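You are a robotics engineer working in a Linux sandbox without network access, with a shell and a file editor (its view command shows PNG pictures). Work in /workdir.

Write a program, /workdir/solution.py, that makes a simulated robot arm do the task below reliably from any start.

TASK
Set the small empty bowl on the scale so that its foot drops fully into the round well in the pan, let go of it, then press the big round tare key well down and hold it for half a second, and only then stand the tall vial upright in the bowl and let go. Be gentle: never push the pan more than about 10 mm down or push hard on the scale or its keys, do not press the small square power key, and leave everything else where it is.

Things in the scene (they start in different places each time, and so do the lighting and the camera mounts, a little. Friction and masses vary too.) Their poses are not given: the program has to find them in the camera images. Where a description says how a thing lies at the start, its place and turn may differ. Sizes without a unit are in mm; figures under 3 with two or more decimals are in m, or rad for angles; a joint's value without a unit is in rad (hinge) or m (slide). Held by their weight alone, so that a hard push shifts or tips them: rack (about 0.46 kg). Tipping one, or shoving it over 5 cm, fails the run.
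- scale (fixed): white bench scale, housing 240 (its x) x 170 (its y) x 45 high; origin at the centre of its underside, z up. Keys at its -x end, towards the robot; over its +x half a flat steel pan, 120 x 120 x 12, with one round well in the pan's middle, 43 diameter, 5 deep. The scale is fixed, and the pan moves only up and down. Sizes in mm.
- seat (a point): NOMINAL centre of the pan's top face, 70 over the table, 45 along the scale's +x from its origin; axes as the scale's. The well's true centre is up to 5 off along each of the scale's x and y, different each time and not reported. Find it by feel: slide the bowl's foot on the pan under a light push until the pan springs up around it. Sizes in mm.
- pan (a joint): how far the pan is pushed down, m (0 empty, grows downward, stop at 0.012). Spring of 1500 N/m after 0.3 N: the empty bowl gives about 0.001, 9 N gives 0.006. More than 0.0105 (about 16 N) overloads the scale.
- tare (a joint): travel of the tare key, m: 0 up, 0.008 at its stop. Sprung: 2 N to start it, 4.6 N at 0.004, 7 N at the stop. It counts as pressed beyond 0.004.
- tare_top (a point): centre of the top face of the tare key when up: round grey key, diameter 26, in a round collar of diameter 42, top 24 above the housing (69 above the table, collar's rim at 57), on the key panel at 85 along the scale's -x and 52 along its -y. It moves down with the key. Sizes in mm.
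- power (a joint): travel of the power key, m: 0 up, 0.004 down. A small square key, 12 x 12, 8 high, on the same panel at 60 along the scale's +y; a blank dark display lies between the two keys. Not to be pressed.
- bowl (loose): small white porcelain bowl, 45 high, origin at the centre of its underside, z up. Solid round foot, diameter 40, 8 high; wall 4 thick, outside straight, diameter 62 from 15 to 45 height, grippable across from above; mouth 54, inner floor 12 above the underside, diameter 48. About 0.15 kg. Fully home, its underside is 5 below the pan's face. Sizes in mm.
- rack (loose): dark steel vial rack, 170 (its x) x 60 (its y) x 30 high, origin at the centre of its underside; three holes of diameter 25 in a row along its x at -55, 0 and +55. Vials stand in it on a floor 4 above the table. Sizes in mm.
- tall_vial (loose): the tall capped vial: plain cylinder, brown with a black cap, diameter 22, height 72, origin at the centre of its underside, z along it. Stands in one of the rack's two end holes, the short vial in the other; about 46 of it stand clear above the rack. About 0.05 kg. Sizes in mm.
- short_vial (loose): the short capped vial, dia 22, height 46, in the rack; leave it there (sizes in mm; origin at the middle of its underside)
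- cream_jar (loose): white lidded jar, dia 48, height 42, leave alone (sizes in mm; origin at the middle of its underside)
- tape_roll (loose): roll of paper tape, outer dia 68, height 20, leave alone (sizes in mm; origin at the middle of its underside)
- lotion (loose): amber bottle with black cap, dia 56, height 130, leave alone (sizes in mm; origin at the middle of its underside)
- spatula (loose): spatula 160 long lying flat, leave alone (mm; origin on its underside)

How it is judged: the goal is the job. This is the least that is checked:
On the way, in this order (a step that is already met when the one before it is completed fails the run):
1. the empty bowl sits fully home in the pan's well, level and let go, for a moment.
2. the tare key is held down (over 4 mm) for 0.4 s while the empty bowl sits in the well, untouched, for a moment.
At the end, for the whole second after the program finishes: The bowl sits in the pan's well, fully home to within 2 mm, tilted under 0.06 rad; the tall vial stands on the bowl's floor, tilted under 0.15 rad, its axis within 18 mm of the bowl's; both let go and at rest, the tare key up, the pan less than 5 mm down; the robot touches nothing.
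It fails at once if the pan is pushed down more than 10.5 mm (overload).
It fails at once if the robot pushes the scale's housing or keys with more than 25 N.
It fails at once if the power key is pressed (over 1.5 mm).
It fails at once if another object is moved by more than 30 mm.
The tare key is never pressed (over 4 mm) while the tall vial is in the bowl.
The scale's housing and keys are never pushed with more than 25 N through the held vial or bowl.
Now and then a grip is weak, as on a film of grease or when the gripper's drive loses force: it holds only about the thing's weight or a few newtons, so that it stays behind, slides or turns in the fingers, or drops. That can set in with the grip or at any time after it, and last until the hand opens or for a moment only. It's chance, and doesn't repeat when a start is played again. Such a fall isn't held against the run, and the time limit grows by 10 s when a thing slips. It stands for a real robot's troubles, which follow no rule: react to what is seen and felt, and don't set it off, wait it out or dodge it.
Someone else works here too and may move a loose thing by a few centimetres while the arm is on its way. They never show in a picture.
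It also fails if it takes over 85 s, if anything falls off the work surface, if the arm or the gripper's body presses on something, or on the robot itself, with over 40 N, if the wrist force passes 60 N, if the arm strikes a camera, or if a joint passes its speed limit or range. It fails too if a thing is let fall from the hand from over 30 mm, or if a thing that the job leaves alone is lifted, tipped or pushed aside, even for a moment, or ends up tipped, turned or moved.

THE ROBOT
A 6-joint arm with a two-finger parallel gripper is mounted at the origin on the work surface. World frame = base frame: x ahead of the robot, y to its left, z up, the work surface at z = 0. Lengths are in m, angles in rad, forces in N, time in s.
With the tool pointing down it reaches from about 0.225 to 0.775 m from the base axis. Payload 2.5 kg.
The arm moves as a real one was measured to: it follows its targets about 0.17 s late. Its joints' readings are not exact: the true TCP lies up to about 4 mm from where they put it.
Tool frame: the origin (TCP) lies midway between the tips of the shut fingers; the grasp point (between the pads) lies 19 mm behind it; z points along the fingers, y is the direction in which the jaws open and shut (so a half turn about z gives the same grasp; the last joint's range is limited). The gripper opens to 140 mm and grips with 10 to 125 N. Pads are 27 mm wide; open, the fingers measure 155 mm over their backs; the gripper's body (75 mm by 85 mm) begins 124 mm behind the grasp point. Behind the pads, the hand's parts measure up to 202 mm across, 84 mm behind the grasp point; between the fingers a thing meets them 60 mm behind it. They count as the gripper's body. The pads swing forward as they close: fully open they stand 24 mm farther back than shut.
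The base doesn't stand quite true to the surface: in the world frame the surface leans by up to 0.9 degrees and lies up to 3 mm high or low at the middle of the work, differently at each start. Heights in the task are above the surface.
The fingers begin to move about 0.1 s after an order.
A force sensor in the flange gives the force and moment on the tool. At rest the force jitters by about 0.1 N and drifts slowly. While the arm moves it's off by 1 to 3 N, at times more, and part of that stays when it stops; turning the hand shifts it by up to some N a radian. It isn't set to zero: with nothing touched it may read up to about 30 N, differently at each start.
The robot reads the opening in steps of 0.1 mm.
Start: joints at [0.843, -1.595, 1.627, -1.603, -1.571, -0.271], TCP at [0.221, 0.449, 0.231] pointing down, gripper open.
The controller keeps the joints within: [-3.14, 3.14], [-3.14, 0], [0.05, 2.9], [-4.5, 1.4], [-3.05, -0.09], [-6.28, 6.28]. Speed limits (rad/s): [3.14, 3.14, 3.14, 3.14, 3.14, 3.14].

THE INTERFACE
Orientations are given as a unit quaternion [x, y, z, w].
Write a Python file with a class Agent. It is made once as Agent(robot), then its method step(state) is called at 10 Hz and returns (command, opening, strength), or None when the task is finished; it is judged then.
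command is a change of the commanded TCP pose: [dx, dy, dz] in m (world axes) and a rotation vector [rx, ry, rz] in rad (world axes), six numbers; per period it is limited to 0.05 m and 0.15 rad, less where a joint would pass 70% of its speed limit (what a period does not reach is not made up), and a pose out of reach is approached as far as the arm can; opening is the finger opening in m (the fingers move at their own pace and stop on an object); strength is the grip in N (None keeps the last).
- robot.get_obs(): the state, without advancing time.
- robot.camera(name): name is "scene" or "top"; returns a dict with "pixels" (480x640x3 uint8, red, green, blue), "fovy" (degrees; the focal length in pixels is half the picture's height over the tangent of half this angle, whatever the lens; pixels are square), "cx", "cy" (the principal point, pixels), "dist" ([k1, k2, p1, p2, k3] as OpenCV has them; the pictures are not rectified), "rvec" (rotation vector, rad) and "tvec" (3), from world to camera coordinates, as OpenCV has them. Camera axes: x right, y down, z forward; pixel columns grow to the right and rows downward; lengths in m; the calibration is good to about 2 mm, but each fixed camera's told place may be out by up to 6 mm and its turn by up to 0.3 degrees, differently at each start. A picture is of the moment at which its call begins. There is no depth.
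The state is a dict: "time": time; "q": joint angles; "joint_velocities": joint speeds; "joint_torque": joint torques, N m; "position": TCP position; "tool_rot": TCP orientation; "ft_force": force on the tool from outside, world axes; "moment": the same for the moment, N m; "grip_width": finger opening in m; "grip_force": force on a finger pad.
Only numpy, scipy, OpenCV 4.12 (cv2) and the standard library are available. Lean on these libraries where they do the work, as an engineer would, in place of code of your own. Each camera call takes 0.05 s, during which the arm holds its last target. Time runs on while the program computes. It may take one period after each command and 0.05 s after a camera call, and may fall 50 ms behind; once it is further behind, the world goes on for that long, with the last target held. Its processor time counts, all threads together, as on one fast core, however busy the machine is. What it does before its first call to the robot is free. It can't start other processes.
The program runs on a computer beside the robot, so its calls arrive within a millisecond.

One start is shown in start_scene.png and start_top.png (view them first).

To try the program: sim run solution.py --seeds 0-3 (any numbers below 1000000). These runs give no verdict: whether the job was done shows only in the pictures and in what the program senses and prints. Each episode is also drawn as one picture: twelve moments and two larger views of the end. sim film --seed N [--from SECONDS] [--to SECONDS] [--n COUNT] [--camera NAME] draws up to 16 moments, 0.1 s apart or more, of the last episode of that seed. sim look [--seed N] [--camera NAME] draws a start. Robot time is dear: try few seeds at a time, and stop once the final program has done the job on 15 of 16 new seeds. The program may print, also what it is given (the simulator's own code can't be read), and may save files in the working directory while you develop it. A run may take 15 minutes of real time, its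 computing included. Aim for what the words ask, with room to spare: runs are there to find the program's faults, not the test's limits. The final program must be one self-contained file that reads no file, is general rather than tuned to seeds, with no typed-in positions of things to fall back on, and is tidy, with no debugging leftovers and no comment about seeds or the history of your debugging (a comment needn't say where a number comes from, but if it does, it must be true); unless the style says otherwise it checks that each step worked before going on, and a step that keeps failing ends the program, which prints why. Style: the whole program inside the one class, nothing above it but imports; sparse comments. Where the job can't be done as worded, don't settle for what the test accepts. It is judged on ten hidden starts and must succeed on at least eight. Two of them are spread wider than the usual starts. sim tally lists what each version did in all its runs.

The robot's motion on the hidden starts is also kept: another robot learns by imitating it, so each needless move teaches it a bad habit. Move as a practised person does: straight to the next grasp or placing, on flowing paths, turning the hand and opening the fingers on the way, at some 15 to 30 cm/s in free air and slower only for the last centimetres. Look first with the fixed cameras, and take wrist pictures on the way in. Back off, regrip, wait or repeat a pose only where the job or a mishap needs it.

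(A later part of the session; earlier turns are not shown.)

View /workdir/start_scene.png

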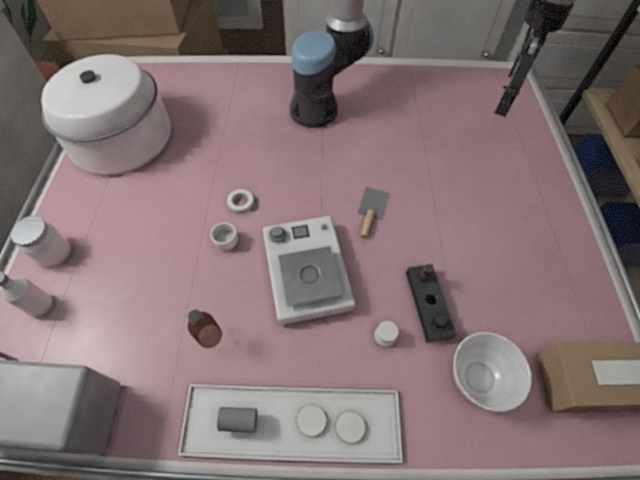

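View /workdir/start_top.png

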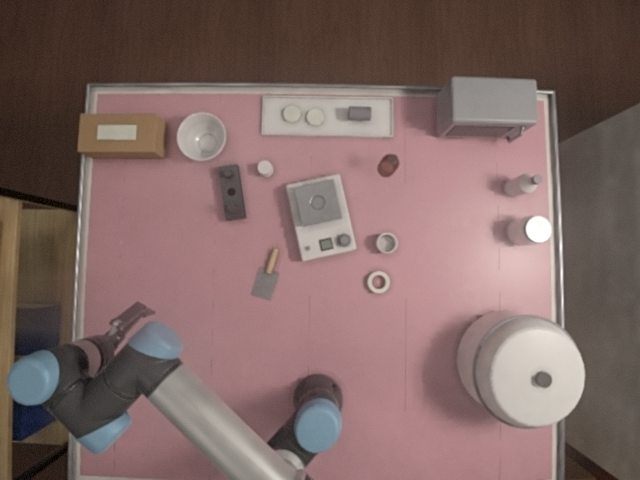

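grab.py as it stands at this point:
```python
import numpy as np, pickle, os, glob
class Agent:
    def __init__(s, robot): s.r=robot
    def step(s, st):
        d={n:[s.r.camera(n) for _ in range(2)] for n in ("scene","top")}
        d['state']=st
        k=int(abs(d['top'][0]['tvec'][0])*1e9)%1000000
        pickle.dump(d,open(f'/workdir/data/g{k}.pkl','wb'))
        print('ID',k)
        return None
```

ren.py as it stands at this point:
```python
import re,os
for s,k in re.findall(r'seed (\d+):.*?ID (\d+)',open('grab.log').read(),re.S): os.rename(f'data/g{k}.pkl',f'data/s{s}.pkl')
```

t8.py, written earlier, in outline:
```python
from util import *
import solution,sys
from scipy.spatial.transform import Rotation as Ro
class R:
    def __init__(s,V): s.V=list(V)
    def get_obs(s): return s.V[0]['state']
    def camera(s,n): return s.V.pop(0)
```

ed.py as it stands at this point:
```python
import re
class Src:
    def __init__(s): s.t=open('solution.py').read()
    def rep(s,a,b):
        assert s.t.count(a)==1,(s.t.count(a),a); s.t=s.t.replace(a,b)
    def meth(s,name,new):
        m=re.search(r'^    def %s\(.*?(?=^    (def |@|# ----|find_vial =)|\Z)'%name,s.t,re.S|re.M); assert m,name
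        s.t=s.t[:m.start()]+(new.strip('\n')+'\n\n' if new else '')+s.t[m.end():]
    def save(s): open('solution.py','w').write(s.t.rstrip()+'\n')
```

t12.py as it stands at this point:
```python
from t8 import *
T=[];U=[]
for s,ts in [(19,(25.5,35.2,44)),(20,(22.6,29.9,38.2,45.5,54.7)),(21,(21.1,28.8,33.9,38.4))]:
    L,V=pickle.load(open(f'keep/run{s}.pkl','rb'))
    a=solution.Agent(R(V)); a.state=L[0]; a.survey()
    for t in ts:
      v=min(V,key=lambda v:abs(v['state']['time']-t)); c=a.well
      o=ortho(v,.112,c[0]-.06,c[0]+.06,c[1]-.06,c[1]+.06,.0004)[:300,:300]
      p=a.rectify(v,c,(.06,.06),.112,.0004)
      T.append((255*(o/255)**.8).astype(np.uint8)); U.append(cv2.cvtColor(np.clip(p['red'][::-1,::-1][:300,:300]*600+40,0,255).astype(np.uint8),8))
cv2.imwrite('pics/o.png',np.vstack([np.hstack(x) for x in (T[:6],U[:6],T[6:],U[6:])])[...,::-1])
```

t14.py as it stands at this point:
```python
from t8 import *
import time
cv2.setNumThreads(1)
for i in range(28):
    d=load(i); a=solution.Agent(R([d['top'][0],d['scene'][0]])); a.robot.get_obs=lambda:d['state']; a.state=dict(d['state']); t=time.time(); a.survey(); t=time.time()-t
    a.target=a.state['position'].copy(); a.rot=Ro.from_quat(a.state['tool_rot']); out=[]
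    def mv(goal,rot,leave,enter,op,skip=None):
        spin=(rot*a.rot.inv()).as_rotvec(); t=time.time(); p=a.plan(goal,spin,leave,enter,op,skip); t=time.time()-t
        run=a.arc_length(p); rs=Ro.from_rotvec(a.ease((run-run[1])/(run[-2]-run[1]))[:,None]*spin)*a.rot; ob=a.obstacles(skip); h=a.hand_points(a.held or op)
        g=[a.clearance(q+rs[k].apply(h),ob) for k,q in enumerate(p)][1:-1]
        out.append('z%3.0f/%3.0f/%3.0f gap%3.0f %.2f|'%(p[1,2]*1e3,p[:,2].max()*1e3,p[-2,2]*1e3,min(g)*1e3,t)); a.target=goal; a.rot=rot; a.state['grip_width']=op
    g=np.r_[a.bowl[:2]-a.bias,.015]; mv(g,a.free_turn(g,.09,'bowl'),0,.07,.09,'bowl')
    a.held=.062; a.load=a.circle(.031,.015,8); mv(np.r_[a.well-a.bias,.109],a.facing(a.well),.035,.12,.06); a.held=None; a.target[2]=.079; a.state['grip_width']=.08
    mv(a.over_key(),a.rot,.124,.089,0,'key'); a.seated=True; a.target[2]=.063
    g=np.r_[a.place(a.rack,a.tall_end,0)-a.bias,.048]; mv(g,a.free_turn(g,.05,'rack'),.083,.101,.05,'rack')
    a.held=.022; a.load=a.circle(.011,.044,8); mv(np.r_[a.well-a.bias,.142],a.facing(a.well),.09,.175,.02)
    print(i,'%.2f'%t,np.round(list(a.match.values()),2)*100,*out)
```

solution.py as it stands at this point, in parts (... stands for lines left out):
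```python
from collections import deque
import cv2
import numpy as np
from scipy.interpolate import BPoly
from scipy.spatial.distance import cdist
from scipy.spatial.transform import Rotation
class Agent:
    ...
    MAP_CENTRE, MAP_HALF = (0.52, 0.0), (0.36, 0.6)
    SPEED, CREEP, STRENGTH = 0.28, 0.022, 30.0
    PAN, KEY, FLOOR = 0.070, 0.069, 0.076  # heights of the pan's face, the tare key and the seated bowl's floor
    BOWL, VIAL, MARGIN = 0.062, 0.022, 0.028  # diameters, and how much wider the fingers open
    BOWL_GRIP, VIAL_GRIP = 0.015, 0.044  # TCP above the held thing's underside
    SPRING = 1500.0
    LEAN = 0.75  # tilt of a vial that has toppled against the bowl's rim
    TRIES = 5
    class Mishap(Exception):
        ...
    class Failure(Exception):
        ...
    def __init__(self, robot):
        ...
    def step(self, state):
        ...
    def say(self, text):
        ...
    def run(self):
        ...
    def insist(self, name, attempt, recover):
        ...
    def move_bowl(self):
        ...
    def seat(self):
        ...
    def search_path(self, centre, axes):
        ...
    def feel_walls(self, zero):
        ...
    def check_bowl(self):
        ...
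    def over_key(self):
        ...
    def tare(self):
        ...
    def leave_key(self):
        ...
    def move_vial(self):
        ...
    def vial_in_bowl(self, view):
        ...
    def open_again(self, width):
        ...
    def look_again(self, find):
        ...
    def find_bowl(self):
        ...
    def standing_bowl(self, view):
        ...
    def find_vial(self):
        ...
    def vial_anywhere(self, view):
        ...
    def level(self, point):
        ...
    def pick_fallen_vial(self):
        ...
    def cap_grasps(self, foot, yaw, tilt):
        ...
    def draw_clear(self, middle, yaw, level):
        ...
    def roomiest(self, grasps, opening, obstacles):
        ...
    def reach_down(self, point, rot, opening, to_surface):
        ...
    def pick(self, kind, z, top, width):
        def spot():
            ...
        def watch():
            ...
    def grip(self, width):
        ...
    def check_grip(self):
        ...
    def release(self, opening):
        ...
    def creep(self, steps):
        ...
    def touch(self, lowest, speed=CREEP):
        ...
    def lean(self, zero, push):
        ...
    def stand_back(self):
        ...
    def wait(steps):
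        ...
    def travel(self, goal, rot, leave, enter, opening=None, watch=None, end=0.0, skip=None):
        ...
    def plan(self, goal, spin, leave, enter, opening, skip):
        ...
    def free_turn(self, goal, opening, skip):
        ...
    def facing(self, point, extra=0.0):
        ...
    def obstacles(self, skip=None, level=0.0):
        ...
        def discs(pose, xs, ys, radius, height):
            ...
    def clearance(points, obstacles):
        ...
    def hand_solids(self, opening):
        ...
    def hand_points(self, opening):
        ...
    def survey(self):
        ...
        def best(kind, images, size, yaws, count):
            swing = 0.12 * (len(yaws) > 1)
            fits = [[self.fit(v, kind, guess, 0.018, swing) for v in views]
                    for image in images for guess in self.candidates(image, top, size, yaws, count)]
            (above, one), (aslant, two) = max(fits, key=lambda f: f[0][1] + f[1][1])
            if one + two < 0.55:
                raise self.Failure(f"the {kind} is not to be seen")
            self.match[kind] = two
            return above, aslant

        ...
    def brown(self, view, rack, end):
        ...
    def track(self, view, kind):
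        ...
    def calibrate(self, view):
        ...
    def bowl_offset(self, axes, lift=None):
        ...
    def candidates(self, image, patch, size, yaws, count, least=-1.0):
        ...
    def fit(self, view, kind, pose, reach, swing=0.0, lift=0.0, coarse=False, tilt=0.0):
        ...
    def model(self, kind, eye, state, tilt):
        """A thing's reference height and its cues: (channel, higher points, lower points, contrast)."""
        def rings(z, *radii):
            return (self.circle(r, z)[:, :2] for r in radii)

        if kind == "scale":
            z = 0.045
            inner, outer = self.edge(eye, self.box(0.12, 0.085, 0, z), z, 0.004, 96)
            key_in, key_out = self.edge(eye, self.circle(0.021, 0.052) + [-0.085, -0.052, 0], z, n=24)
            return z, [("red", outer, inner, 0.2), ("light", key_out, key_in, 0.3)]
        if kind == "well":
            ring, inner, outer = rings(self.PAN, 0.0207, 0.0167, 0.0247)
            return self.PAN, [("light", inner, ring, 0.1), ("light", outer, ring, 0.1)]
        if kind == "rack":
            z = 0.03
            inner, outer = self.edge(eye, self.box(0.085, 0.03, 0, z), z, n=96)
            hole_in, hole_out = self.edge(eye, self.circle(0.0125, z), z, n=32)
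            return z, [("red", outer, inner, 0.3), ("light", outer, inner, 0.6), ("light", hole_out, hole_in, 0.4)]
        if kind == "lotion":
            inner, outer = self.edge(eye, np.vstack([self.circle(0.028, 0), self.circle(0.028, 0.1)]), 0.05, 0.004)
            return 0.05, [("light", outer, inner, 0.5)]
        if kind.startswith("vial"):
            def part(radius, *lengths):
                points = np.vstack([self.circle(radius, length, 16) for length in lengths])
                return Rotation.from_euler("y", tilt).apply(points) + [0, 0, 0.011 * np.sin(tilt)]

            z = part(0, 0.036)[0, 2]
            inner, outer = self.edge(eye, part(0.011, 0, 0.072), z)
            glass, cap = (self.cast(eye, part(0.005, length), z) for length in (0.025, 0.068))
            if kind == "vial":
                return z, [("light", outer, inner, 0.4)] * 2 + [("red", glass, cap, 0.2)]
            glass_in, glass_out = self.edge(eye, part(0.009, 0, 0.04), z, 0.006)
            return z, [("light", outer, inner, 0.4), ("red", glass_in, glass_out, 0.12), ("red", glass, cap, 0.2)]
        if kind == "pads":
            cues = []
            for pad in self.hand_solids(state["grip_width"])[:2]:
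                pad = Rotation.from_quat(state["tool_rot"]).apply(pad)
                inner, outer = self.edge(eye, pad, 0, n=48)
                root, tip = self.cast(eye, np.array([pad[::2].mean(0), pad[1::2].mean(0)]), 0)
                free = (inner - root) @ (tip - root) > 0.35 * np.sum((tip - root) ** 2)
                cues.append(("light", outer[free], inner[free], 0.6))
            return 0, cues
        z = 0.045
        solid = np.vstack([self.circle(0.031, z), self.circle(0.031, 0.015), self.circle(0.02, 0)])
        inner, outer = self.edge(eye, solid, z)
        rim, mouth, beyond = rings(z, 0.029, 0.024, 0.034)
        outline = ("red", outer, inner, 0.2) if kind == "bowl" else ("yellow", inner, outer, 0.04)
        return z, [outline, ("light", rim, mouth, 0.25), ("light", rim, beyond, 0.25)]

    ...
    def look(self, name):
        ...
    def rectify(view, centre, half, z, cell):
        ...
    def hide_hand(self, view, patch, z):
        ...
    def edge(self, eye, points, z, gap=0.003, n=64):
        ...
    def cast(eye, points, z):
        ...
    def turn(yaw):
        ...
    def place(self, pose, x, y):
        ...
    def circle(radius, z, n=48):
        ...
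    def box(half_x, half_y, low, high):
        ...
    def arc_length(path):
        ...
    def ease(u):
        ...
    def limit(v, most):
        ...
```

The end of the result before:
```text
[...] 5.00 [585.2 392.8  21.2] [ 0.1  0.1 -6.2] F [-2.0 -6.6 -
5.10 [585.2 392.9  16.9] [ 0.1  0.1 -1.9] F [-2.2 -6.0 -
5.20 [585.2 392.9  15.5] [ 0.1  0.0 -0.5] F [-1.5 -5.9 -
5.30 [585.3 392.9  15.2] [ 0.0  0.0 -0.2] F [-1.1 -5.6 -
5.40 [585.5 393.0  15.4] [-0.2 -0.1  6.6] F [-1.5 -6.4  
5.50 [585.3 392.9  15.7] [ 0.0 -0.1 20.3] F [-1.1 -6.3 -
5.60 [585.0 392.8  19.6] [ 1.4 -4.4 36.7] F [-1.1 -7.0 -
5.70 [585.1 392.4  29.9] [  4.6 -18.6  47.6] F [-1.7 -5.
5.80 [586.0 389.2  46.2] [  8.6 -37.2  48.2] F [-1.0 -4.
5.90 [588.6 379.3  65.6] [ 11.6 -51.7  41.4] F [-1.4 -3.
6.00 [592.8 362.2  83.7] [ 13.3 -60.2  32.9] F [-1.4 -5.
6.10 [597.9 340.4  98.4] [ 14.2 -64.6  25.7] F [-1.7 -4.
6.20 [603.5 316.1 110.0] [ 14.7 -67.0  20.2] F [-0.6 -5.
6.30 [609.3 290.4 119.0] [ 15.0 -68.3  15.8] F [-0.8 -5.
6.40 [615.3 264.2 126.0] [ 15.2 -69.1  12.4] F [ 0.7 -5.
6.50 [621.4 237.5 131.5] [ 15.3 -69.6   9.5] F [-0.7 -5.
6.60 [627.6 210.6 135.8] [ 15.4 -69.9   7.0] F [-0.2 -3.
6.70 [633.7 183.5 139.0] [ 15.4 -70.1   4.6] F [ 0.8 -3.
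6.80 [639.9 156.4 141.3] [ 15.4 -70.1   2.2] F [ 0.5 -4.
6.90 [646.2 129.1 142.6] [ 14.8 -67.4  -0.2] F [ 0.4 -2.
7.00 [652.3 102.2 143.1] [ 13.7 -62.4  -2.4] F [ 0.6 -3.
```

```bash
cd /workdir; sim run solution.py --seeds 1000-1007 | tee f1.log
```

```text
seed 1000: ran (19.9 s, 0.3 s of it while the program computed)
  peaks (forces smoothed over 0.04 s; joint_speed as a share of its limit): {'wrist_N': 7.28, 'joint_speed': 0.35}; upsets: ['bowl was moved 30 mm at 1.0 s']
  printed:
      1.1 s  the bowl has moved by 29 mm
      3.0 s  gripped at 59.2 mm
      7.8 s  the foot dropped 4.7 mm into the well
      9.5 s  bowl let go 0.6 mm from the well's centre, match 0.54
     11.8 s  tare key held at least 5.8 mm down with 5.8 N
     14.1 s  gripped at 20.4 mm
     18.6 s  vial in the bowl: match 0.63 upright, 0.56 leaning
     18.6 s  done
seed 1001: ran (22.99 s, 0.29 s of it while the program computed)
  peaks (forces smoothed over 0.04 s; joint_speed as a share of its limit): {'wrist_N': 6.48, 'joint_speed': 0.36}; upsets: ['bowl was moved 31 mm at 3.4 s']
  printed:
      3.4 s  the bowl has moved by 31 mm
      4.9 s  gripped at 61.4 mm
      9.5 s  the foot dropped 4.3 mm into the well
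     11.2 s  bowl let go 0.6 mm from the well's centre, match 0.59
     13.5 s  tare key held at least 5.9 mm down with 5.9 N
     16.5 s  gripped at 20.4 mm
     21.6 s  vial in the bowl: match 0.52 upright, 0.41 leaning
     21.6 s  done
seed 1002: ran (21.2 s, 0.3 s of it while the program computed)
  peaks (forces smoothed over 0.04 s; joint_speed as a share of its limit): {'wrist_N': 6.5, 'joint_speed': 0.33}
  printed:
      4.5 s  gripped at 60.2 mm
      9.6 s  the foot dropped 4.7 mm into the well
     11.2 s  bowl let go 0.3 mm from the well's centre, match 0.60
     13.3 s  tare key held at least 5.8 mm down with 6.6 N
     15.3 s  gripped at 20.2 mm
     19.9 s  vial in the bowl: match 0.69 upright, 0.54 leaning
     19.9 s  done
seed 1003: ran (21.38 s, 0.28 s of it while the program computed)
  peaks (forces smoothed over 0.04 s; joint_speed as a share of its limit): {'wrist_N': 8.97, 'joint_speed': 0.38}; upsets: ['bowl was moved 34 mm at 2.4 s']
  printed:
      2.4 s  the bowl has moved by 34 mm
      4.2 s  gripped at 61.5 mm
      8.6 s  the foot dropped 4.5 mm into the well
     10.3 s  bowl let go 1.4 mm from the well's centre, match 0.50
     12.5 s  tare key held at least 5.8 mm down with 5.6 N
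     15.2 s  gripped at 20.2 mm
     20.0 s  vial in the bowl: match 0.46 upright, 0.42 leaning
     20.0 s  done
seed 1004: ran (24.58 s, 0.28 s of it while the program computed)
  peaks (forces smoothed over 0.04 s; joint_speed as a share of its limit): {'wrist_N': 7.26, 'joint_speed': 0.32}; upsets: ['bowl was moved 32 mm at 1.4 s']
  printed:
      1.4 s  the bowl has moved by 32 mm
      3.1 s  gripped at 60.8 mm
      3.6 s  seating the bowl: it slipped out of the fingers 52 mm from where it was gripped
      3.9 s  the bowl has moved by 9 mm
      5.2 s  gripped at 59.4 mm
     11.7 s  the foot is caught between the well's walls
     13.4 s  bowl let go 1.2 mm from the well's centre, match 0.45
     15.8 s  tare key held at least 5.8 mm down with 6.4 N
     18.4 s  gripped at 20.2 mm
     23.2 s  vial in the bowl: match 0.66 upright, 0.49 leaning
     23.2 s  done
seed 1005: ran (20.73 s, 0.28 s of it while the program computed)
  peaks (forces smoothed over 0.04 s; joint_speed as a share of its limit): {'wrist_N': 6.83, 'joint_speed': 0.35}
  printed:
      4.3 s  gripped at 61.3 mm
      8.4 s  the foot dropped 5.3 mm into the well
     10.1 s  bowl let go 0.4 mm from the well's centre, match 0.40
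     12.3 s  tare key held at least 5.9 mm down with 5.6 N
     14.9 s  gripped at 20.4 mm
     19.4 s  vial in the bowl: match 0.56 upright, 0.50 leaning
     19.4 s  done
seed 1006: ran (23.92 s, 0.27 s of it while the program computed)
  peaks (forces smoothed over 0.04 s; joint_speed as a share of its limit): {'wrist_N': 8.44, 'joint_speed': 0.27}
  printed:
      4.4 s  seating the bowl: the fingers missed it
      8.6 s  seating the bowl: the fingers missed it
     12.7 s  seating the bowl: the fingers missed it
     16.9 s  seating the bowl: the fingers missed it
     21.0 s  seating the bowl: the fingers missed it
     22.6 s  giving up: seating the bowl failed 5 times
seed 1007: ran (19.63 s, 0.28 s of it while the program computed)
  peaks (forces smoothed over 0.04 s; joint_speed as a share of its limit): {'wrist_N': 6.53, 'joint_speed': 0.38}; upsets: ['bowl was moved 19 mm at 1.2 s']
  printed:
      1.2 s  the bowl has moved by 19 mm
      3.2 s  gripped at 59.7 mm
      7.7 s  the foot dropped 4.9 mm into the well
      9.4 s  bowl let go 1.1 mm from the well's centre, match 0.59
     11.5 s  tare key held at least 5.8 mm down with 5.9 N
     13.6 s  gripped at 20.2 mm
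     18.3 s  vial in the bowl: match 0.51 upright, 0.46 leaning
     18.3 s  done
seed 1000 drawn, picture: /workdir/pics/film_71_1000.png
seed 1001 drawn, picture: /workdir/pics/film_71_1001.png
seed 1002 drawn, picture: /workdir/pics/film_71_1002.png
seed 1003 drawn, picture: /workdir/pics/film_71_1003.png
seed 1004 drawn, picture: /workdir/pics/film_71_1004.png
seed 1005 drawn, picture: /workdir/pics/film_71_1005.png
seed 1006 drawn, picture: /workdir/pics/film_71_1006.png
seed 1007 drawn, picture: /workdir/pics/film_71_1007.png
8 run
```

View /workdir/pics/film_71_1006.png

View /workdir/pics/film_71_1004.png

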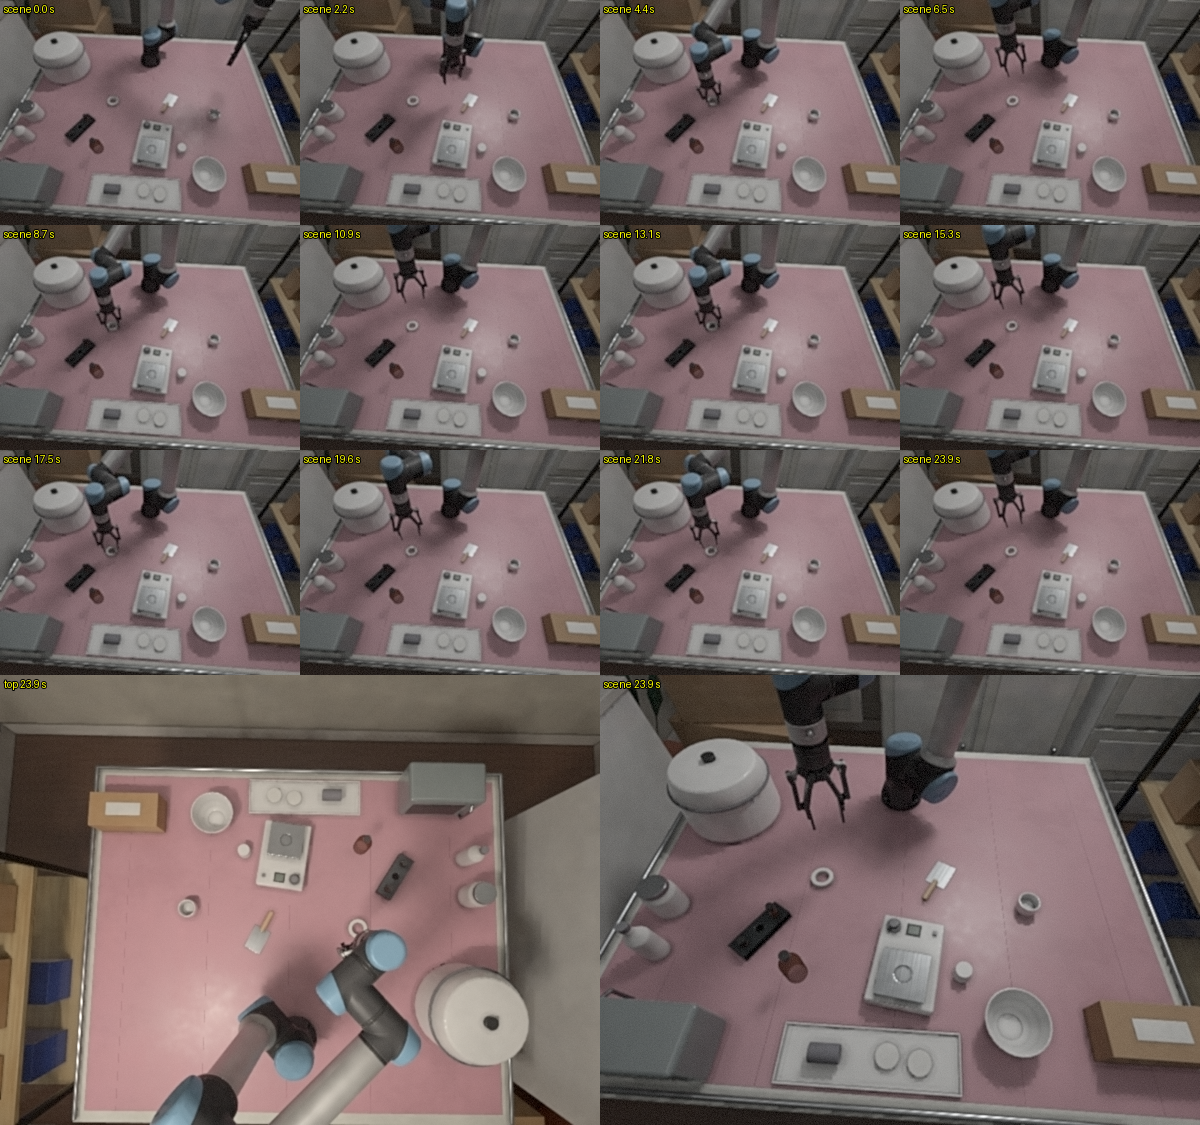

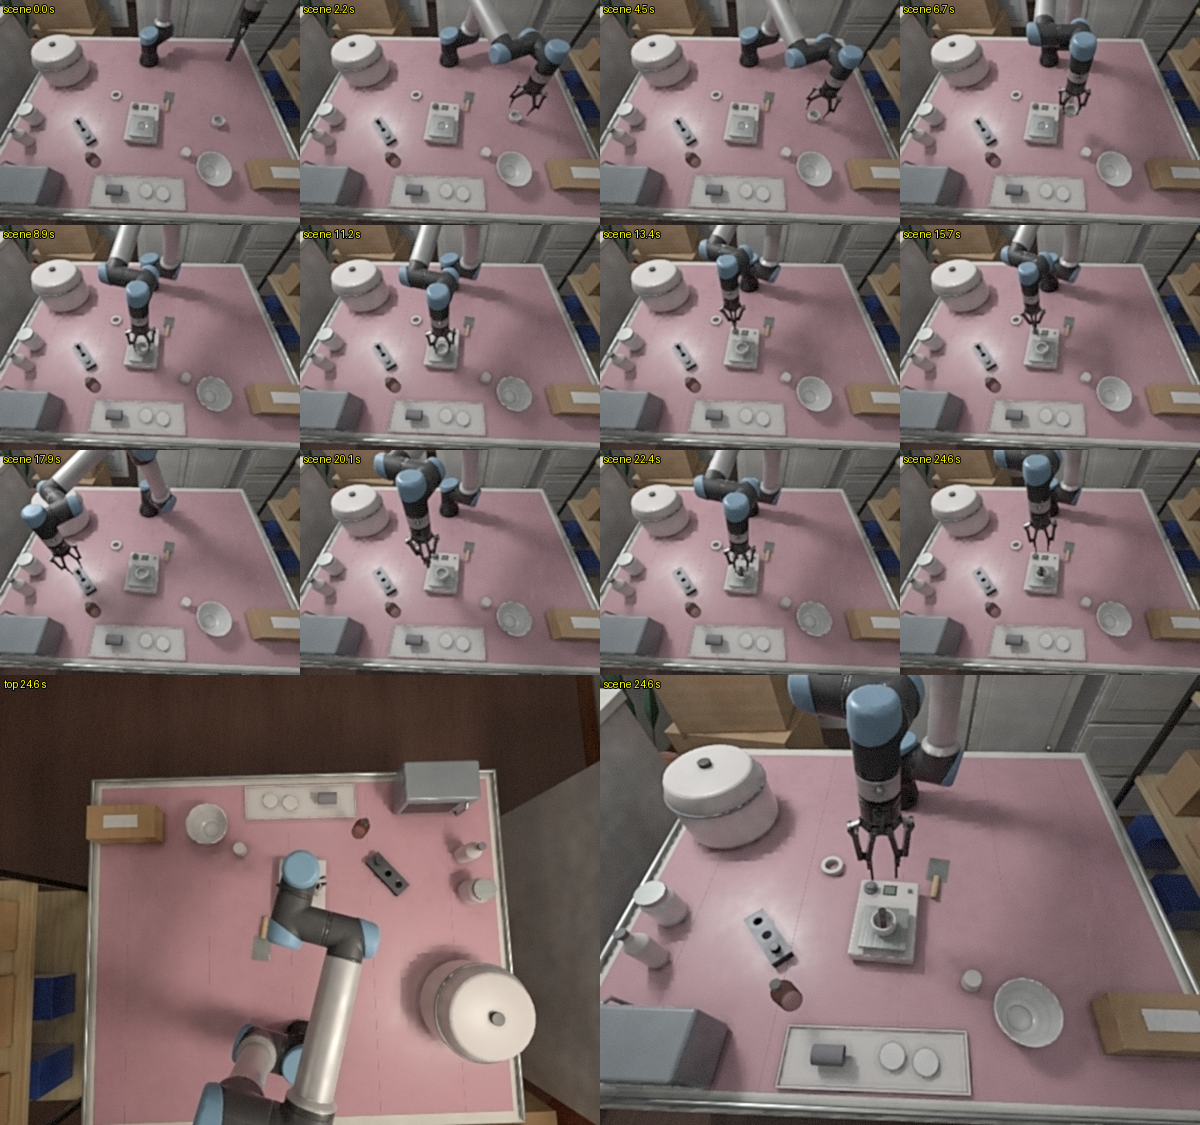

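```bash
cd /workdir; sim run grab.py --seeds 1006 > grab.log; python3 ren.py; sim run grab.py --seeds 100-149 > grab.log; python3 ren.py; cat > t17.py <<'E'
from t8 import *
import glob,re
cv2.setNumThreads(1)
S=sorted(int(re.findall(r'\d+',f)[0]) for f in glob.glob('data/s*.pkl'))
T=[];rows=[]
for i in S:
    d=load(i); a=solution.Agent(R([d['top'][0],d['scene'][0]])); a.robot.get_obs=lambda:d['state']; a.state=d['state']
    log=[]; f0=a.fit
    def fit(v,kind,*x,**k):
        r=f0(v,kind,*x,**k); log.append((kind,r,v)); return r
    a.fit=fit; a.survey(); o=[]
    for kind in ('bowl','rack'):
        q=[r for k,r,v in log if k==kind]; c=[(q[j+1][0],q[j][1]+q[j+1][1]) for j in range(0,len(q),2)]
        p,b=max(c,key=lambda x:x[1]); o+=[b,max([s for pp,s in c if np.linalg.norm(pp[:2]-p[:2])>.03],default=0)]
    W=[(r,v) for k,r,v in log if k=='well']; Sc=[r[0] for k,r,v in log if k=='scale']
    top=W[0][1]; rk=a.rack-np.r_[2*a.bias,0]
    o+=[a.brown(a.start_view,a.rack,a.tall_end)-a.brown(a.start_view,a.rack,-a.tall_end),W[1][0][1],np.linalg.norm((W[1][0][0]-Sc[1])[:2]-(W[0][0][0]-Sc[0])[:2])*100]
    rows.append(o)
    if o[0]-o[1]<.45 or o[2]-o[3]<.3 or o[4]<.1 or o[5]<.4: print(i,' '.join('%.2f'%x for x in o))
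    im=ortho(d['scene'][0],.035,.25,.85,-.55,.55,.004).copy(); px=lambda q:tuple(int(round(k)) for k in (([.85,.55]-q[:2])/.004)[::-1])
    cv2.circle(im,px(a.bowl),11,(0,255,0),1); cv2.circle(im,px(a.place(a.rack,a.tall_end,0)),5,(255,255,0),1); cv2.circle(im,px(a.clutter[-1,:2]+a.bias),10,(0,255,255),1); cv2.circle(im,px(a.place(a.scale,-.085,-.052)),2,(255,0,0),-1)
    cv2.putText(im,str(i),(3,140),0,.4,(255,255,255),1)
    if i>=100:T.append(im)
rows=np.array(rows); np.set_printoptions(precision=2); print(rows.min(0),rows.max(0))
while len(T)%6:T.append(T[0]*0)
cv2.imwrite('pics/o.png',np.vstack([np.hstack(T[i:i+6]) for i in range(0,len(T),6)])[...,::-1])
E
OMP_NUM_THREADS=1 python3 t17.py
```

```text
0 0.96 0.80 0.96 0.38 0.12 0.63 0.20
1 0.96 0.78 1.03 0.49 0.32 0.80 0.12
2 1.05 0.79 0.99 0.56 0.33 0.72 0.09
4 1.06 0.73 0.95 0.48 0.17 0.76 0.09
5 1.16 0.81 0.98 0.54 0.31 0.52 0.34
6 1.04 0.78 0.80 0.38 0.16 0.75 0.07
7 1.12 0.81 0.88 0.31 0.19 0.75 0.12
8 1.03 0.77 0.88 0.38 0.14 0.70 0.07
9 1.09 0.84 1.03 0.66 0.33 0.55 0.23
10 0.93 0.74 0.85 0.39 0.11 0.56 0.14
12 1.04 0.83 0.80 0.43 0.18 0.47 0.07
13 1.05 0.79 0.89 0.45 0.31 0.66 0.15
14 1.08 0.81 0.86 0.36 0.12 0.46 0.13
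15 0.97 0.80 0.88 0.39 0.25 0.67 0.06
16 1.03 0.80 0.97 0.59 0.28 0.44 0.37
17 1.07 0.79 0.87 0.37 0.32 0.77 0.14
18 1.12 0.74 0.99 0.48 0.23 0.67 0.27
19 1.03 0.84 0.97 0.57 0.30 0.39 0.30
20 0.99 0.74 1.02 0.50 0.28 0.72 0.21
21 1.01 0.80 0.86 0.35 0.26 0.70 0.16
22 1.04 0.78 0.92 0.36 0.18 0.67 0.13
23 1.11 0.79 0.86 0.35 0.17 0.50 0.14
24 1.11 0.81 0.98 0.55 0.31 0.66 0.19
25 1.00 0.75 0.89 0.00 0.27 0.49 0.16
26 0.99 0.76 0.94 0.47 0.26 0.78 0.13
27 1.05 0.80 0.99 0.40 0.28 0.53 0.08
100 1.10 0.77 0.83 0.37 0.32 0.49 0.29
101 1.03 0.80 0.97 0.39 0.28 0.74 0.05
102 1.04 0.82 0.93 0.50 0.25 0.48 0.18
103 1.16 0.79 1.00 0.40 0.29 0.49 0.07
104 1.08 0.80 1.03 0.78 0.27 0.63 0.19
105 1.13 0.79 0.87 0.35 0.13 0.68 0.29
106 1.07 0.82 0.95 0.56 0.33 0.81 0.07
107 1.09 0.77 0.99 0.46 0.27 0.77 0.08
109 1.01 0.81 0.79 0.38 0.10 0.78 0.08
111 1.03 0.82 1.00 0.46 0.30 0.65 0.08
112 1.10 0.82 0.75 0.32 0.21 0.61 0.02
113 0.98 0.75 0.99 0.51 0.29 0.67 0.14
115 1.00 0.78 0.79 0.39 0.19 0.68 0.09
116 1.03 0.76 0.80 0.47 0.29 0.62 0.15
117 1.06 0.76 0.84 0.37 0.14 0.54 0.13
118 1.03 0.82 0.86 0.24 0.15 0.47 0.08
119 1.05 0.75 0.92 0.43 0.32 0.73 0.14
120 1.06 0.75 1.02 0.41 0.25 0.73 0.12
121 1.03 0.77 0.87 0.34 0.28 0.55 0.06
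122 0.96 0.71 0.81 0.50 0.20 0.76 0.05
123 1.04 0.80 1.00 0.41 0.29 0.80 0.17
124 1.04 0.81 0.95 0.61 0.24 0.63 0.20
125 0.99 0.78 0.84 0.22 0.17 0.60 0.05
126 1.01 0.80 0.89 0.49 0.12 0.57 0.03
127 0.92 0.79 0.76 0.31 0.14 0.57 0.06
129 1.16 0.74 0.98 0.53 0.29 0.55 0.10
130 1.07 0.78 0.93 0.48 0.13 0.58 0.25
133 1.09 0.80 0.94 0.36 0.29 0.48 0.19
134 1.00 0.78 0.97 0.51 0.29 0.45 0.19
135 1.03 0.79 0.86 0.37 0.12 0.59 0.20
136 1.03 0.77 0.96 0.50 0.29 0.81 0.02
137 1.02 0.79 0.96 0.48 0.24 0.61 0.06
139 1.01 0.78 0.99 0.49 0.25 0.78 0.22
140 0.99 0.81 0.82 0.36 0.17 0.73 0.11
141 1.16 0.85 0.96 0.77 0.33 0.46 0.17
142 1.09 0.81 0.91 0.47 0.29 0.48 0.28
143 1.14 0.79 0.90 0.47 0.28 0.56 0.11
145 1.07 0.79 0.92 0.53 0.26 0.74 0.10
146 1.06 0.77 0.79 0.33 0.17 0.57 0.21
147 0.99 0.82 0.98 0.58 0.29 0.66 0.06
148 0.99 0.81 0.94 0.49 0.18 0.55 0.15
1006 0.83 0.81 0.94 0.44 0.34 0.79 0.04
[0.83 0.33 0.75 0.00 0.10 0.39 0.02] [1.17 0.85 1.03 0.78 0.38 0.82 0.37]
```

```bash
cd /workdir; python3 - <<'E'
from ed import Src
s=Src()
s.rep('''        rim, mouth, beyond = rings(z, 0.029, 0.024, 0.034)
        outline = ("red", outer, inner, 0.2) if kind == "bowl" else ("yellow", inner, outer, 0.04)
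        return z, [outline, ("light", rim, mouth, 0.25), ("light", rim, beyond, 0.25)]''','''        rim, mouth, beyond, middle = rings(z, 0.029, 0.024, 0.034, 0.008)
        cues = [("light", rim, mouth, 0.25), ("light", rim, beyond, 0.25)]
        if kind == "bowl on scale":
            return z, cues + [("yellow", inner, outer, 0.04)]
        # The table shows through the middle of the tape roll, which otherwise looks much like the bowl.
        return z, cues + [("red", outer, inner, 0.2), ("red", mouth, middle, 0.15)]''')
s.rep("one + two < 0.55","one + two < 0.5")
s.save()
E
sed -i 's/o\[0\]-o\[1\]<.45/o[0]-o[1]<.4/' t17.py; OMP_NUM_THREADS=1 python3 t17.py
```

View /workdir/pics/o.png

```text
0 0.79 0.41 0.96 0.38 0.12 0.63 0.20
1 0.82 0.44 1.03 0.49 0.32 0.80 0.12
8 0.83 0.44 0.88 0.38 0.14 0.70 0.07
10 0.77 0.40 0.85 0.39 0.11 0.56 0.14
12 0.85 0.47 0.80 0.43 0.18 0.47 0.07
15 0.81 0.44 0.88 0.39 0.25 0.67 0.06
19 0.85 0.42 0.97 0.57 0.30 0.39 0.30
20 0.83 0.45 1.02 0.50 0.28 0.72 0.21
21 0.83 0.47 0.86 0.35 0.26 0.70 0.16
25 0.82 0.45 0.89 0.00 0.27 0.49 0.16
104 0.89 0.48 1.03 0.78 0.27 0.63 0.19
109 0.86 0.44 0.79 0.38 0.10 0.78 0.08
110 0.84 0.47 0.96 0.40 0.29 0.55 0.14
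113 0.83 0.44 0.99 0.51 0.29 0.67 0.14
122 0.80 0.43 0.81 0.50 0.20 0.76 0.05
127 0.76 0.40 0.76 0.31 0.14 0.57 0.06
134 0.83 0.46 0.97 0.51 0.29 0.45 0.19
135 0.80 0.41 0.86 0.37 0.12 0.59 0.20
139 0.83 0.43 0.99 0.49 0.25 0.78 0.22
140 0.82 0.45 0.82 0.36 0.17 0.73 0.11
141 0.97 0.42 0.96 0.77 0.33 0.46 0.17
147 0.82 0.43 0.98 0.58 0.29 0.66 0.06
148 0.82 0.46 0.94 0.49 0.18 0.55 0.15
1006 0.71 0.42 0.94 0.44 0.34 0.79 0.04
[0.71 0.36 0.75 0.00 0.10 0.39 0.02] [0.97 0.48 1.03 0.78 0.38 0.82 0.37]
```

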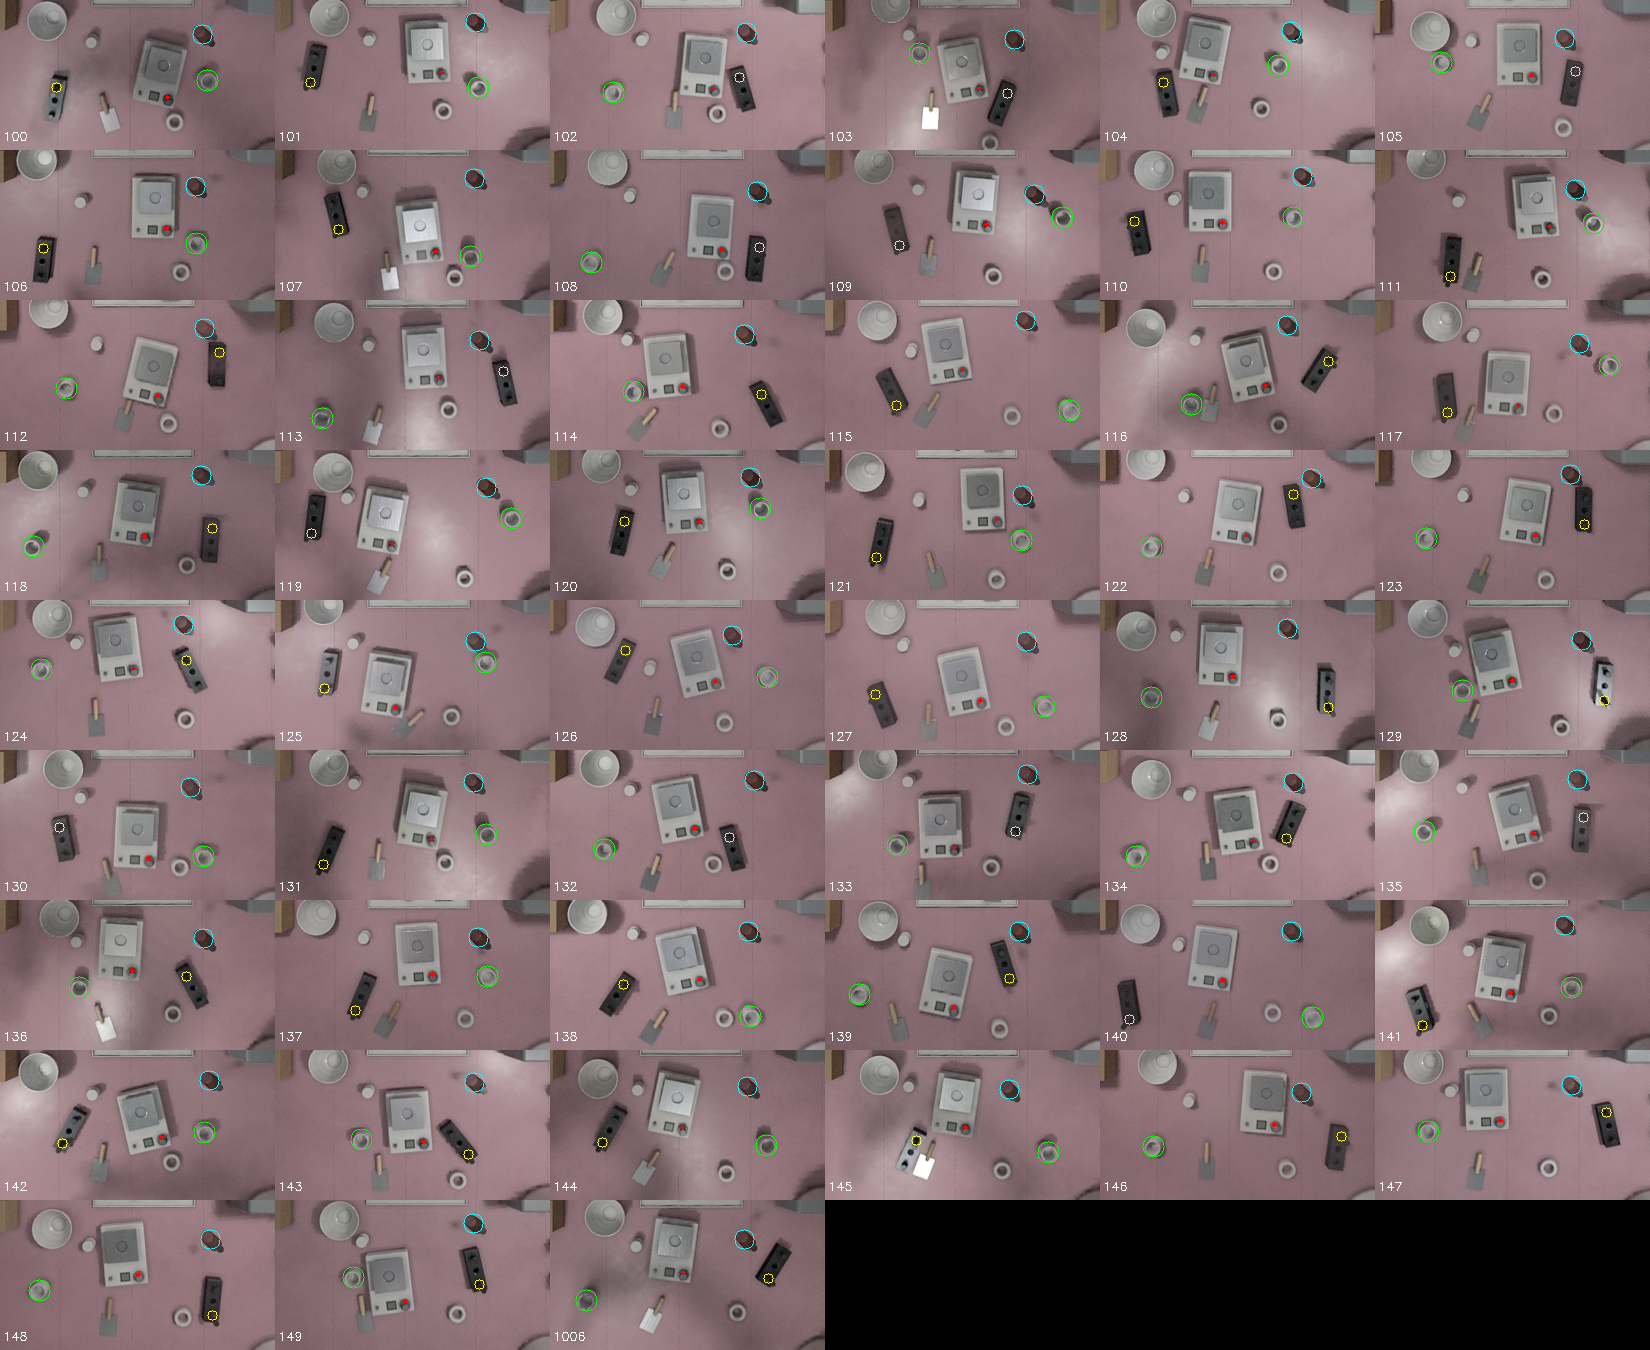

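```bash
cd /workdir; python3 - <<'E'
t=open('t14.py').read().replace('range(28)','range(100,150)').replace("for k,q in enumerate(p)][1:-1]","for k,q in enumerate(p)]; g0=g[-1]; g=g[1:-1]").replace("out.append('z%3.0f/%3.0f/%3.0f gap%3.0f %.2f|'%(p[1,2]*1e3,p[:,2].max()*1e3,p[-2,2]*1e3,min(g)*1e3,t))","out.append('%3.0f/%3.0f/%3.0f g%3.0f e%3.0f r%4.0f|'%(p[1,2]*1e3,p[:,2].max()*1e3,p[-2,2]*1e3,min(g)*1e3,g0*1e3,np.degrees(spin[2])))").replace("'%.2f'%t,np.round(list(a.match.values()),2)*100,","")
open('t14b.py','w').write(t)
E
OMP_NUM_THREADS=1 python3 t14b.py
```

```text
100 231/231/ 70 g 53 e 63 r -30|  35/144/120 g 35 e 24 r -16| 124/137/ 89 g 44 e 35 r   0|  83/129/101 g 18 e 20 r -49|  90/199/175 g 16 e-20 r  49|
101 231/231/ 70 g 75 e 80 r -30|  35/144/120 g 35 e 24 r -13| 124/136/ 89 g 44 e 35 r   0|  83/129/101 g 18 e 20 r -58|  90/199/175 g 16 e-20 r  58|
102 231/231/ 70 g133 e158 r -94|  35/144/120 g 35 e 24 r  42| 124/137/ 89 g 44 e 35 r   0|  83/120/101 g 18 e 20 r  14|  90/199/175 g 16 e-20 r -14|
103 231/231/ 70 g 39 e 19 r -89|  35/144/120 g 25 e 24 r  30| 124/137/ 89 g 44 e 35 r   0|  83/121/101 g 18 e 20 r  19|  90/199/175 g 16 e-20 r -19|
104 231/231/ 70 g 57 e 55 r -37|  35/144/120 g 35 e 24 r -43| 124/137/ 89 g 44 e 35 r   0|  83/129/101 g 18 e 20 r -13|  90/199/175 g 16 e-20 r  13|
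105 231/231/ 70 g 34 e 19 r-100|  35/144/120 g 31 e 24 r  47| 124/137/ 89 g 44 e 35 r   0|  83/129/101 g 18 e 20 r  24|  90/199/175 g 16 e-20 r -24|
106 231/231/ 70 g 63 e 54 r -36|  35/144/120 g 35 e 24 r -12| 124/137/ 89 g 44 e 35 r   0|  83/129/101 g 18 e 20 r -53|  90/199/175 g 16 e-20 r  53|
107 231/231/ 70 g 42 e 23 r -38|  35/144/120 g 35 e 24 r -17| 124/136/ 89 g 44 e 35 r   0|  83/129/101 g 18 e 20 r -38|  90/199/175 g 16 e-20 r  38|
108 231/231/ 70 g113 e173 r -96|  35/144/120 g 35 e 24 r  52| 124/136/ 89 g 44 e 35 r   0|  83/127/101 g 18 e 20 r  13|  90/199/175 g 16 e-20 r -13|
109 231/231/ 70 g 62 e 87 r -14|  35/194/120 g 24 e 24 r -28| 124/136/ 89 g 44 e 35 r   0|  83/129/101 g 18 e 20 r -43|  90/199/175 g 16 e-20 r  43|
110 231/231/ 70 g 84 e 82 r -31|  35/144/120 g 35 e 24 r -54| 124/136/ 89 g 44 e 35 r   0|  83/129/101 g 18 e 20 r -25|  90/199/175 g 16 e-20 r  25|
111 231/231/ 70 g 68 e 85 r -21|  35/144/120 g 23 e 24 r -17| 124/137/ 89 g 44 e 35 r   0|  83/129/101 g 18 e 20 r -43|  90/199/175 g 16 e-20 r  43|
112 231/231/ 70 g132 e160 r -92|  35/144/120 g 35 e 24 r  43| 124/136/ 89 g 44 e 35 r   0|  83/129/101 g 18 e 20 r  33|  90/199/175 g 16 e-20 r -33|
113 231/231/ 70 g107 e112 r -92|  35/144/120 g 35 e 24 r  42| 124/137/ 89 g 44 e 35 r   0|  83/129/101 g 18 e 20 r  30|  90/199/175 g 16 e-20 r -30|
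114 231/231/ 70 g 39 e 21 r-112|  35/144/120 g 26 e 24 r  42| 124/137/ 89 g 44 e 35 r   0|  83/129/101 g 18 e 20 r  42|  90/199/175 g 16 e-20 r -42|
115 231/231/ 70 g 89 e139 r -25|  35/144/120 g 35 e 24 r -44| 124/136/ 89 g 44 e 35 r   0|  83/129/101 g 18 e 20 r -17|  90/199/175 g 16 e-20 r  17|
116 231/231/ 70 g 41 e 22 r -19|  35/144/120 g 15 e 24 r -34| 124/137/ 89 g 44 e 35 r   0|  83/129/101 g 18 e 20 r  36|  90/199/175 g 16 e-20 r -36|
117 231/231/ 70 g 64 e 89 r -18|  35/144/120 g 35 e 24 r -47| 124/137/ 89 g 44 e 35 r   0|  83/129/101 g 18 e 20 r -23|  90/199/175 g 16 e-20 r  23|
118 231/231/ 70 g124 e172 r-101|  35/144/120 g 35 e 24 r  45| 124/136/ 89 g 44 e 35 r   0|  83/129/101 g 18 e 20 r  32|  90/199/175 g 16 e-20 r -32|
119 231/231/ 70 g 91 e100 r -17|  35/144/120 g 35 e 24 r -59| 124/137/ 89 g 44 e 35 r   0|  83/129/101 g 18 e 20 r -28|  90/199/175 g 16 e-20 r  28|
120 231/231/ 70 g 75 e 76 r -23|  35/144/120 g 35 e 24 r -39| 124/136/ 89 g 44 e 35 r   0|  83/129/101 g 18 e 20 r -30|  90/199/175 g 16 e-20 r  30|
121 231/231/ 70 g 72 e 64 r -34|  35/144/120 g 35 e 24 r  -7| 124/137/ 89 g 44 e 35 r   0|  83/129/101 g 18 e 20 r -52|  90/199/175 g 16 e-20 r  52|
122 231/231/ 70 g120 e139 r -97|  35/144/120 g 35 e 24 r  38| 124/137/ 89 g 44 e 35 r   0|  83/129/101 g 18 e 18 r  37|  90/199/175 g 16 e-20 r -37|
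123 231/231/ 70 g179 e168 r -99|  35/144/120 g 35 e 24 r  47| 124/136/ 89 g 44 e 35 r   0|  83/129/101 g 18 e 20 r  24|  90/199/175 g 16 e-20 r -24|
124 231/231/ 70 g125 e117 r-105|  35/144/120 g 35 e 24 r  28| 124/137/ 89 g 44 e 35 r   0|  83/129/101 g 18 e 20 r  43|  90/199/175 g 16 e-20 r -43|
125 231/231/ 70 g 37 e 49 r -22|  35/144/120 g 29 e 24 r -52| 124/136/ 89 g 44 e 35 r   0|  83/129/101 g 18 e 20 r -25|  90/199/175 g 16 e-20 r  25|
126 231/231/ 70 g 80 e111 r -24|  35/144/120 g 35 e 24 r -29| 124/136/ 89 g 44 e 35 r   0|  83/129/101 g 18 e 20 r -46|  90/199/175 g 16 e-20 r  46|
127 231/231/ 70 g 78 e 90 r -31|  35/144/120 g 35 e 24 r -31| 124/136/ 89 g 44 e 35 r   0|  83/129/101 g 18 e 20 r -37|  90/199/175 g 16 e-20 r  37|
128 231/231/ 70 g160 e151 r -95|  35/144/120 g 35 e 24 r  24| 124/136/ 89 g 44 e 35 r   0|  83/129/101 g 18 e 20 r  42|  90/199/175 g 16 e-20 r -42|
129 231/231/ 70 g 40 e 21 r-105|  35/144/120 g 30 e 24 r  30| 124/137/ 89 g 44 e 35 r   0|  83/129/101 g 18 e 20 r  47|  90/199/175 g 16 e-20 r -47|
130 231/231/ 70 g 42 e 24 r -36|  35/144/120 g 35 e 24 r -24| 124/137/ 89 g 44 e 35 r   0|  83/129/101 g 18 e 20 r -37|  90/199/175 g 16 e-20 r  37|
131 231/231/ 70 g 81 e112 r -30|  35/144/120 g 35 e 24 r -24| 124/136/ 89 g 44 e 35 r   0|  83/129/101 g 18 e 20 r -39|  90/199/175 g 16 e-20 r  39|
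132 231/231/ 70 g124 e126 r -93|  35/144/120 g 35 e 24 r  28| 124/137/ 89 g 44 e 35 r   0|  83/126/101 g 18 e 20 r  25|  90/199/175 g 16 e-20 r -25|
133 231/231/ 70 g 50 e 38 r -89|  35/144/120 g 35 e 24 r  16| 124/137/ 89 g 44 e 35 r   0|  83/129/101 g 18 e 20 r  37|  90/199/175 g 16 e-20 r -37|
134 231/231/ 70 g164 e188 r -98|  35/144/120 g 35 e 24 r  36| 124/137/ 89 g 44 e 35 r   0|  83/124/101 g 18 e 20 r  22|  90/199/175 g 16 e-20 r -22|
135 231/231/ 70 g156 e140 r -98|  35/144/120 g 35 e 24 r  39| 124/136/ 89 g 44 e 35 r   0|  83/129/101 g 18 e 20 r  32|  90/199/175 g 16 e-20 r -32|
136 231/231/ 70 g 63 e 52 r -87|  35/144/120 g 35 e 24 r  15| 124/137/ 89 g 44 e 35 r   0|  83/129/101 g 18 e 20 r  34|  90/199/175 g 16 e-20 r -34|
137 231/231/ 70 g 99 e 98 r -26|  35/144/120 g 35 e 24 r -30| 124/137/ 89 g 44 e 35 r   0|  83/129/101 g 18 e 20 r -29|  90/199/175 g 16 e-20 r  29|
138 231/231/ 70 g 41 e 21 r -48|  35/144/120 g 35 e 24 r -16| 124/137/ 89 g 44 e 35 r   0|  83/129/101 g 18 e 20 r -25|  90/199/175 g 16 e-20 r  25|
139 231/231/ 70 g 76 e 67 r -99|  35/144/120 g 35 e 24 r  33| 124/137/ 89 g 44 e 35 r   0|  83/129/101 g 18 e 20 r  29|  90/199/175 g 16 e-20 r -29|
140 231/231/ 70 g 74 e 74 r -35|  35/144/120 g 35 e 24 r -41| 124/137/ 89 g 44 e 35 r   0|  83/129/101 g 18 e 20 r -22|  90/199/175 g 16 e-20 r  22|
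141 231/231/ 70 g 72 e 66 r -33|  35/144/120 g 35 e 24 r -32| 124/137/ 89 g 44 e 35 r   0|  83/129/101 g 18 e 20 r -27|  90/199/175 g 16 e-20 r  27|
142 231/231/ 70 g 60 e 77 r -32|  35/144/120 g 35 e 24 r -28| 124/137/ 89 g 44 e 35 r   0|  83/129/101 g 18 e 20 r -34|  90/199/175 g 16 e-20 r  34|
143 231/231/ 70 g 56 e 44 r -84|  35/144/120 g 35 e 24 r  22| 124/137/ 89 g 44 e 35 r   0|  83/129/101 g 18 e 20 r  24|  90/199/175 g 16 e-20 r -24|
144 231/231/ 70 g 85 e108 r -29|  35/144/120 g 35 e 24 r -36| 124/136/ 89 g 44 e 35 r   0|  83/129/101 g 18 e 20 r -30|  90/199/175 g 16 e-20 r  30|
145 231/231/ 70 g 82 e103 r -27|  35/144/120 g 35 e 24 r -32| 124/137/ 89 g 44 e 35 r   0|  83/129/101 g 18 e 20 r -21|  90/199/175 g 16 e-20 r  21|
146 231/231/ 70 g143 e128 r -94|  35/144/120 g 35 e 24 r  55| 124/137/ 89 g 44 e 35 r   0|  83/129/101 g 18 e 20 r  18|  90/199/175 g 16 e-20 r -18|
147 231/231/ 70 g111 e103 r-102|  35/144/120 g 35 e 24 r  17| 124/137/ 89 g 44 e 35 r   0|  83/129/101 g 18 e 20 r  69|  90/199/175 g 16 e-20 r -69|
148 231/231/ 70 g166 e157 r-103|  35/144/120 g 35 e 24 r  27| 124/137/ 89 g 44 e 35 r   0|  83/129/101 g 18 e 20 r  38|  90/199/175 g 16 e-20 r -38|
149 231/231/ 70 g 39 e 20 r-117|  35/144/120 g 24 e 24 r  46| 124/136/ 89 g 44 e 35 r   0|  83/129/101 g 18 e 20 r  40|  90/199/175 g 16 e-20 r -40|
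```

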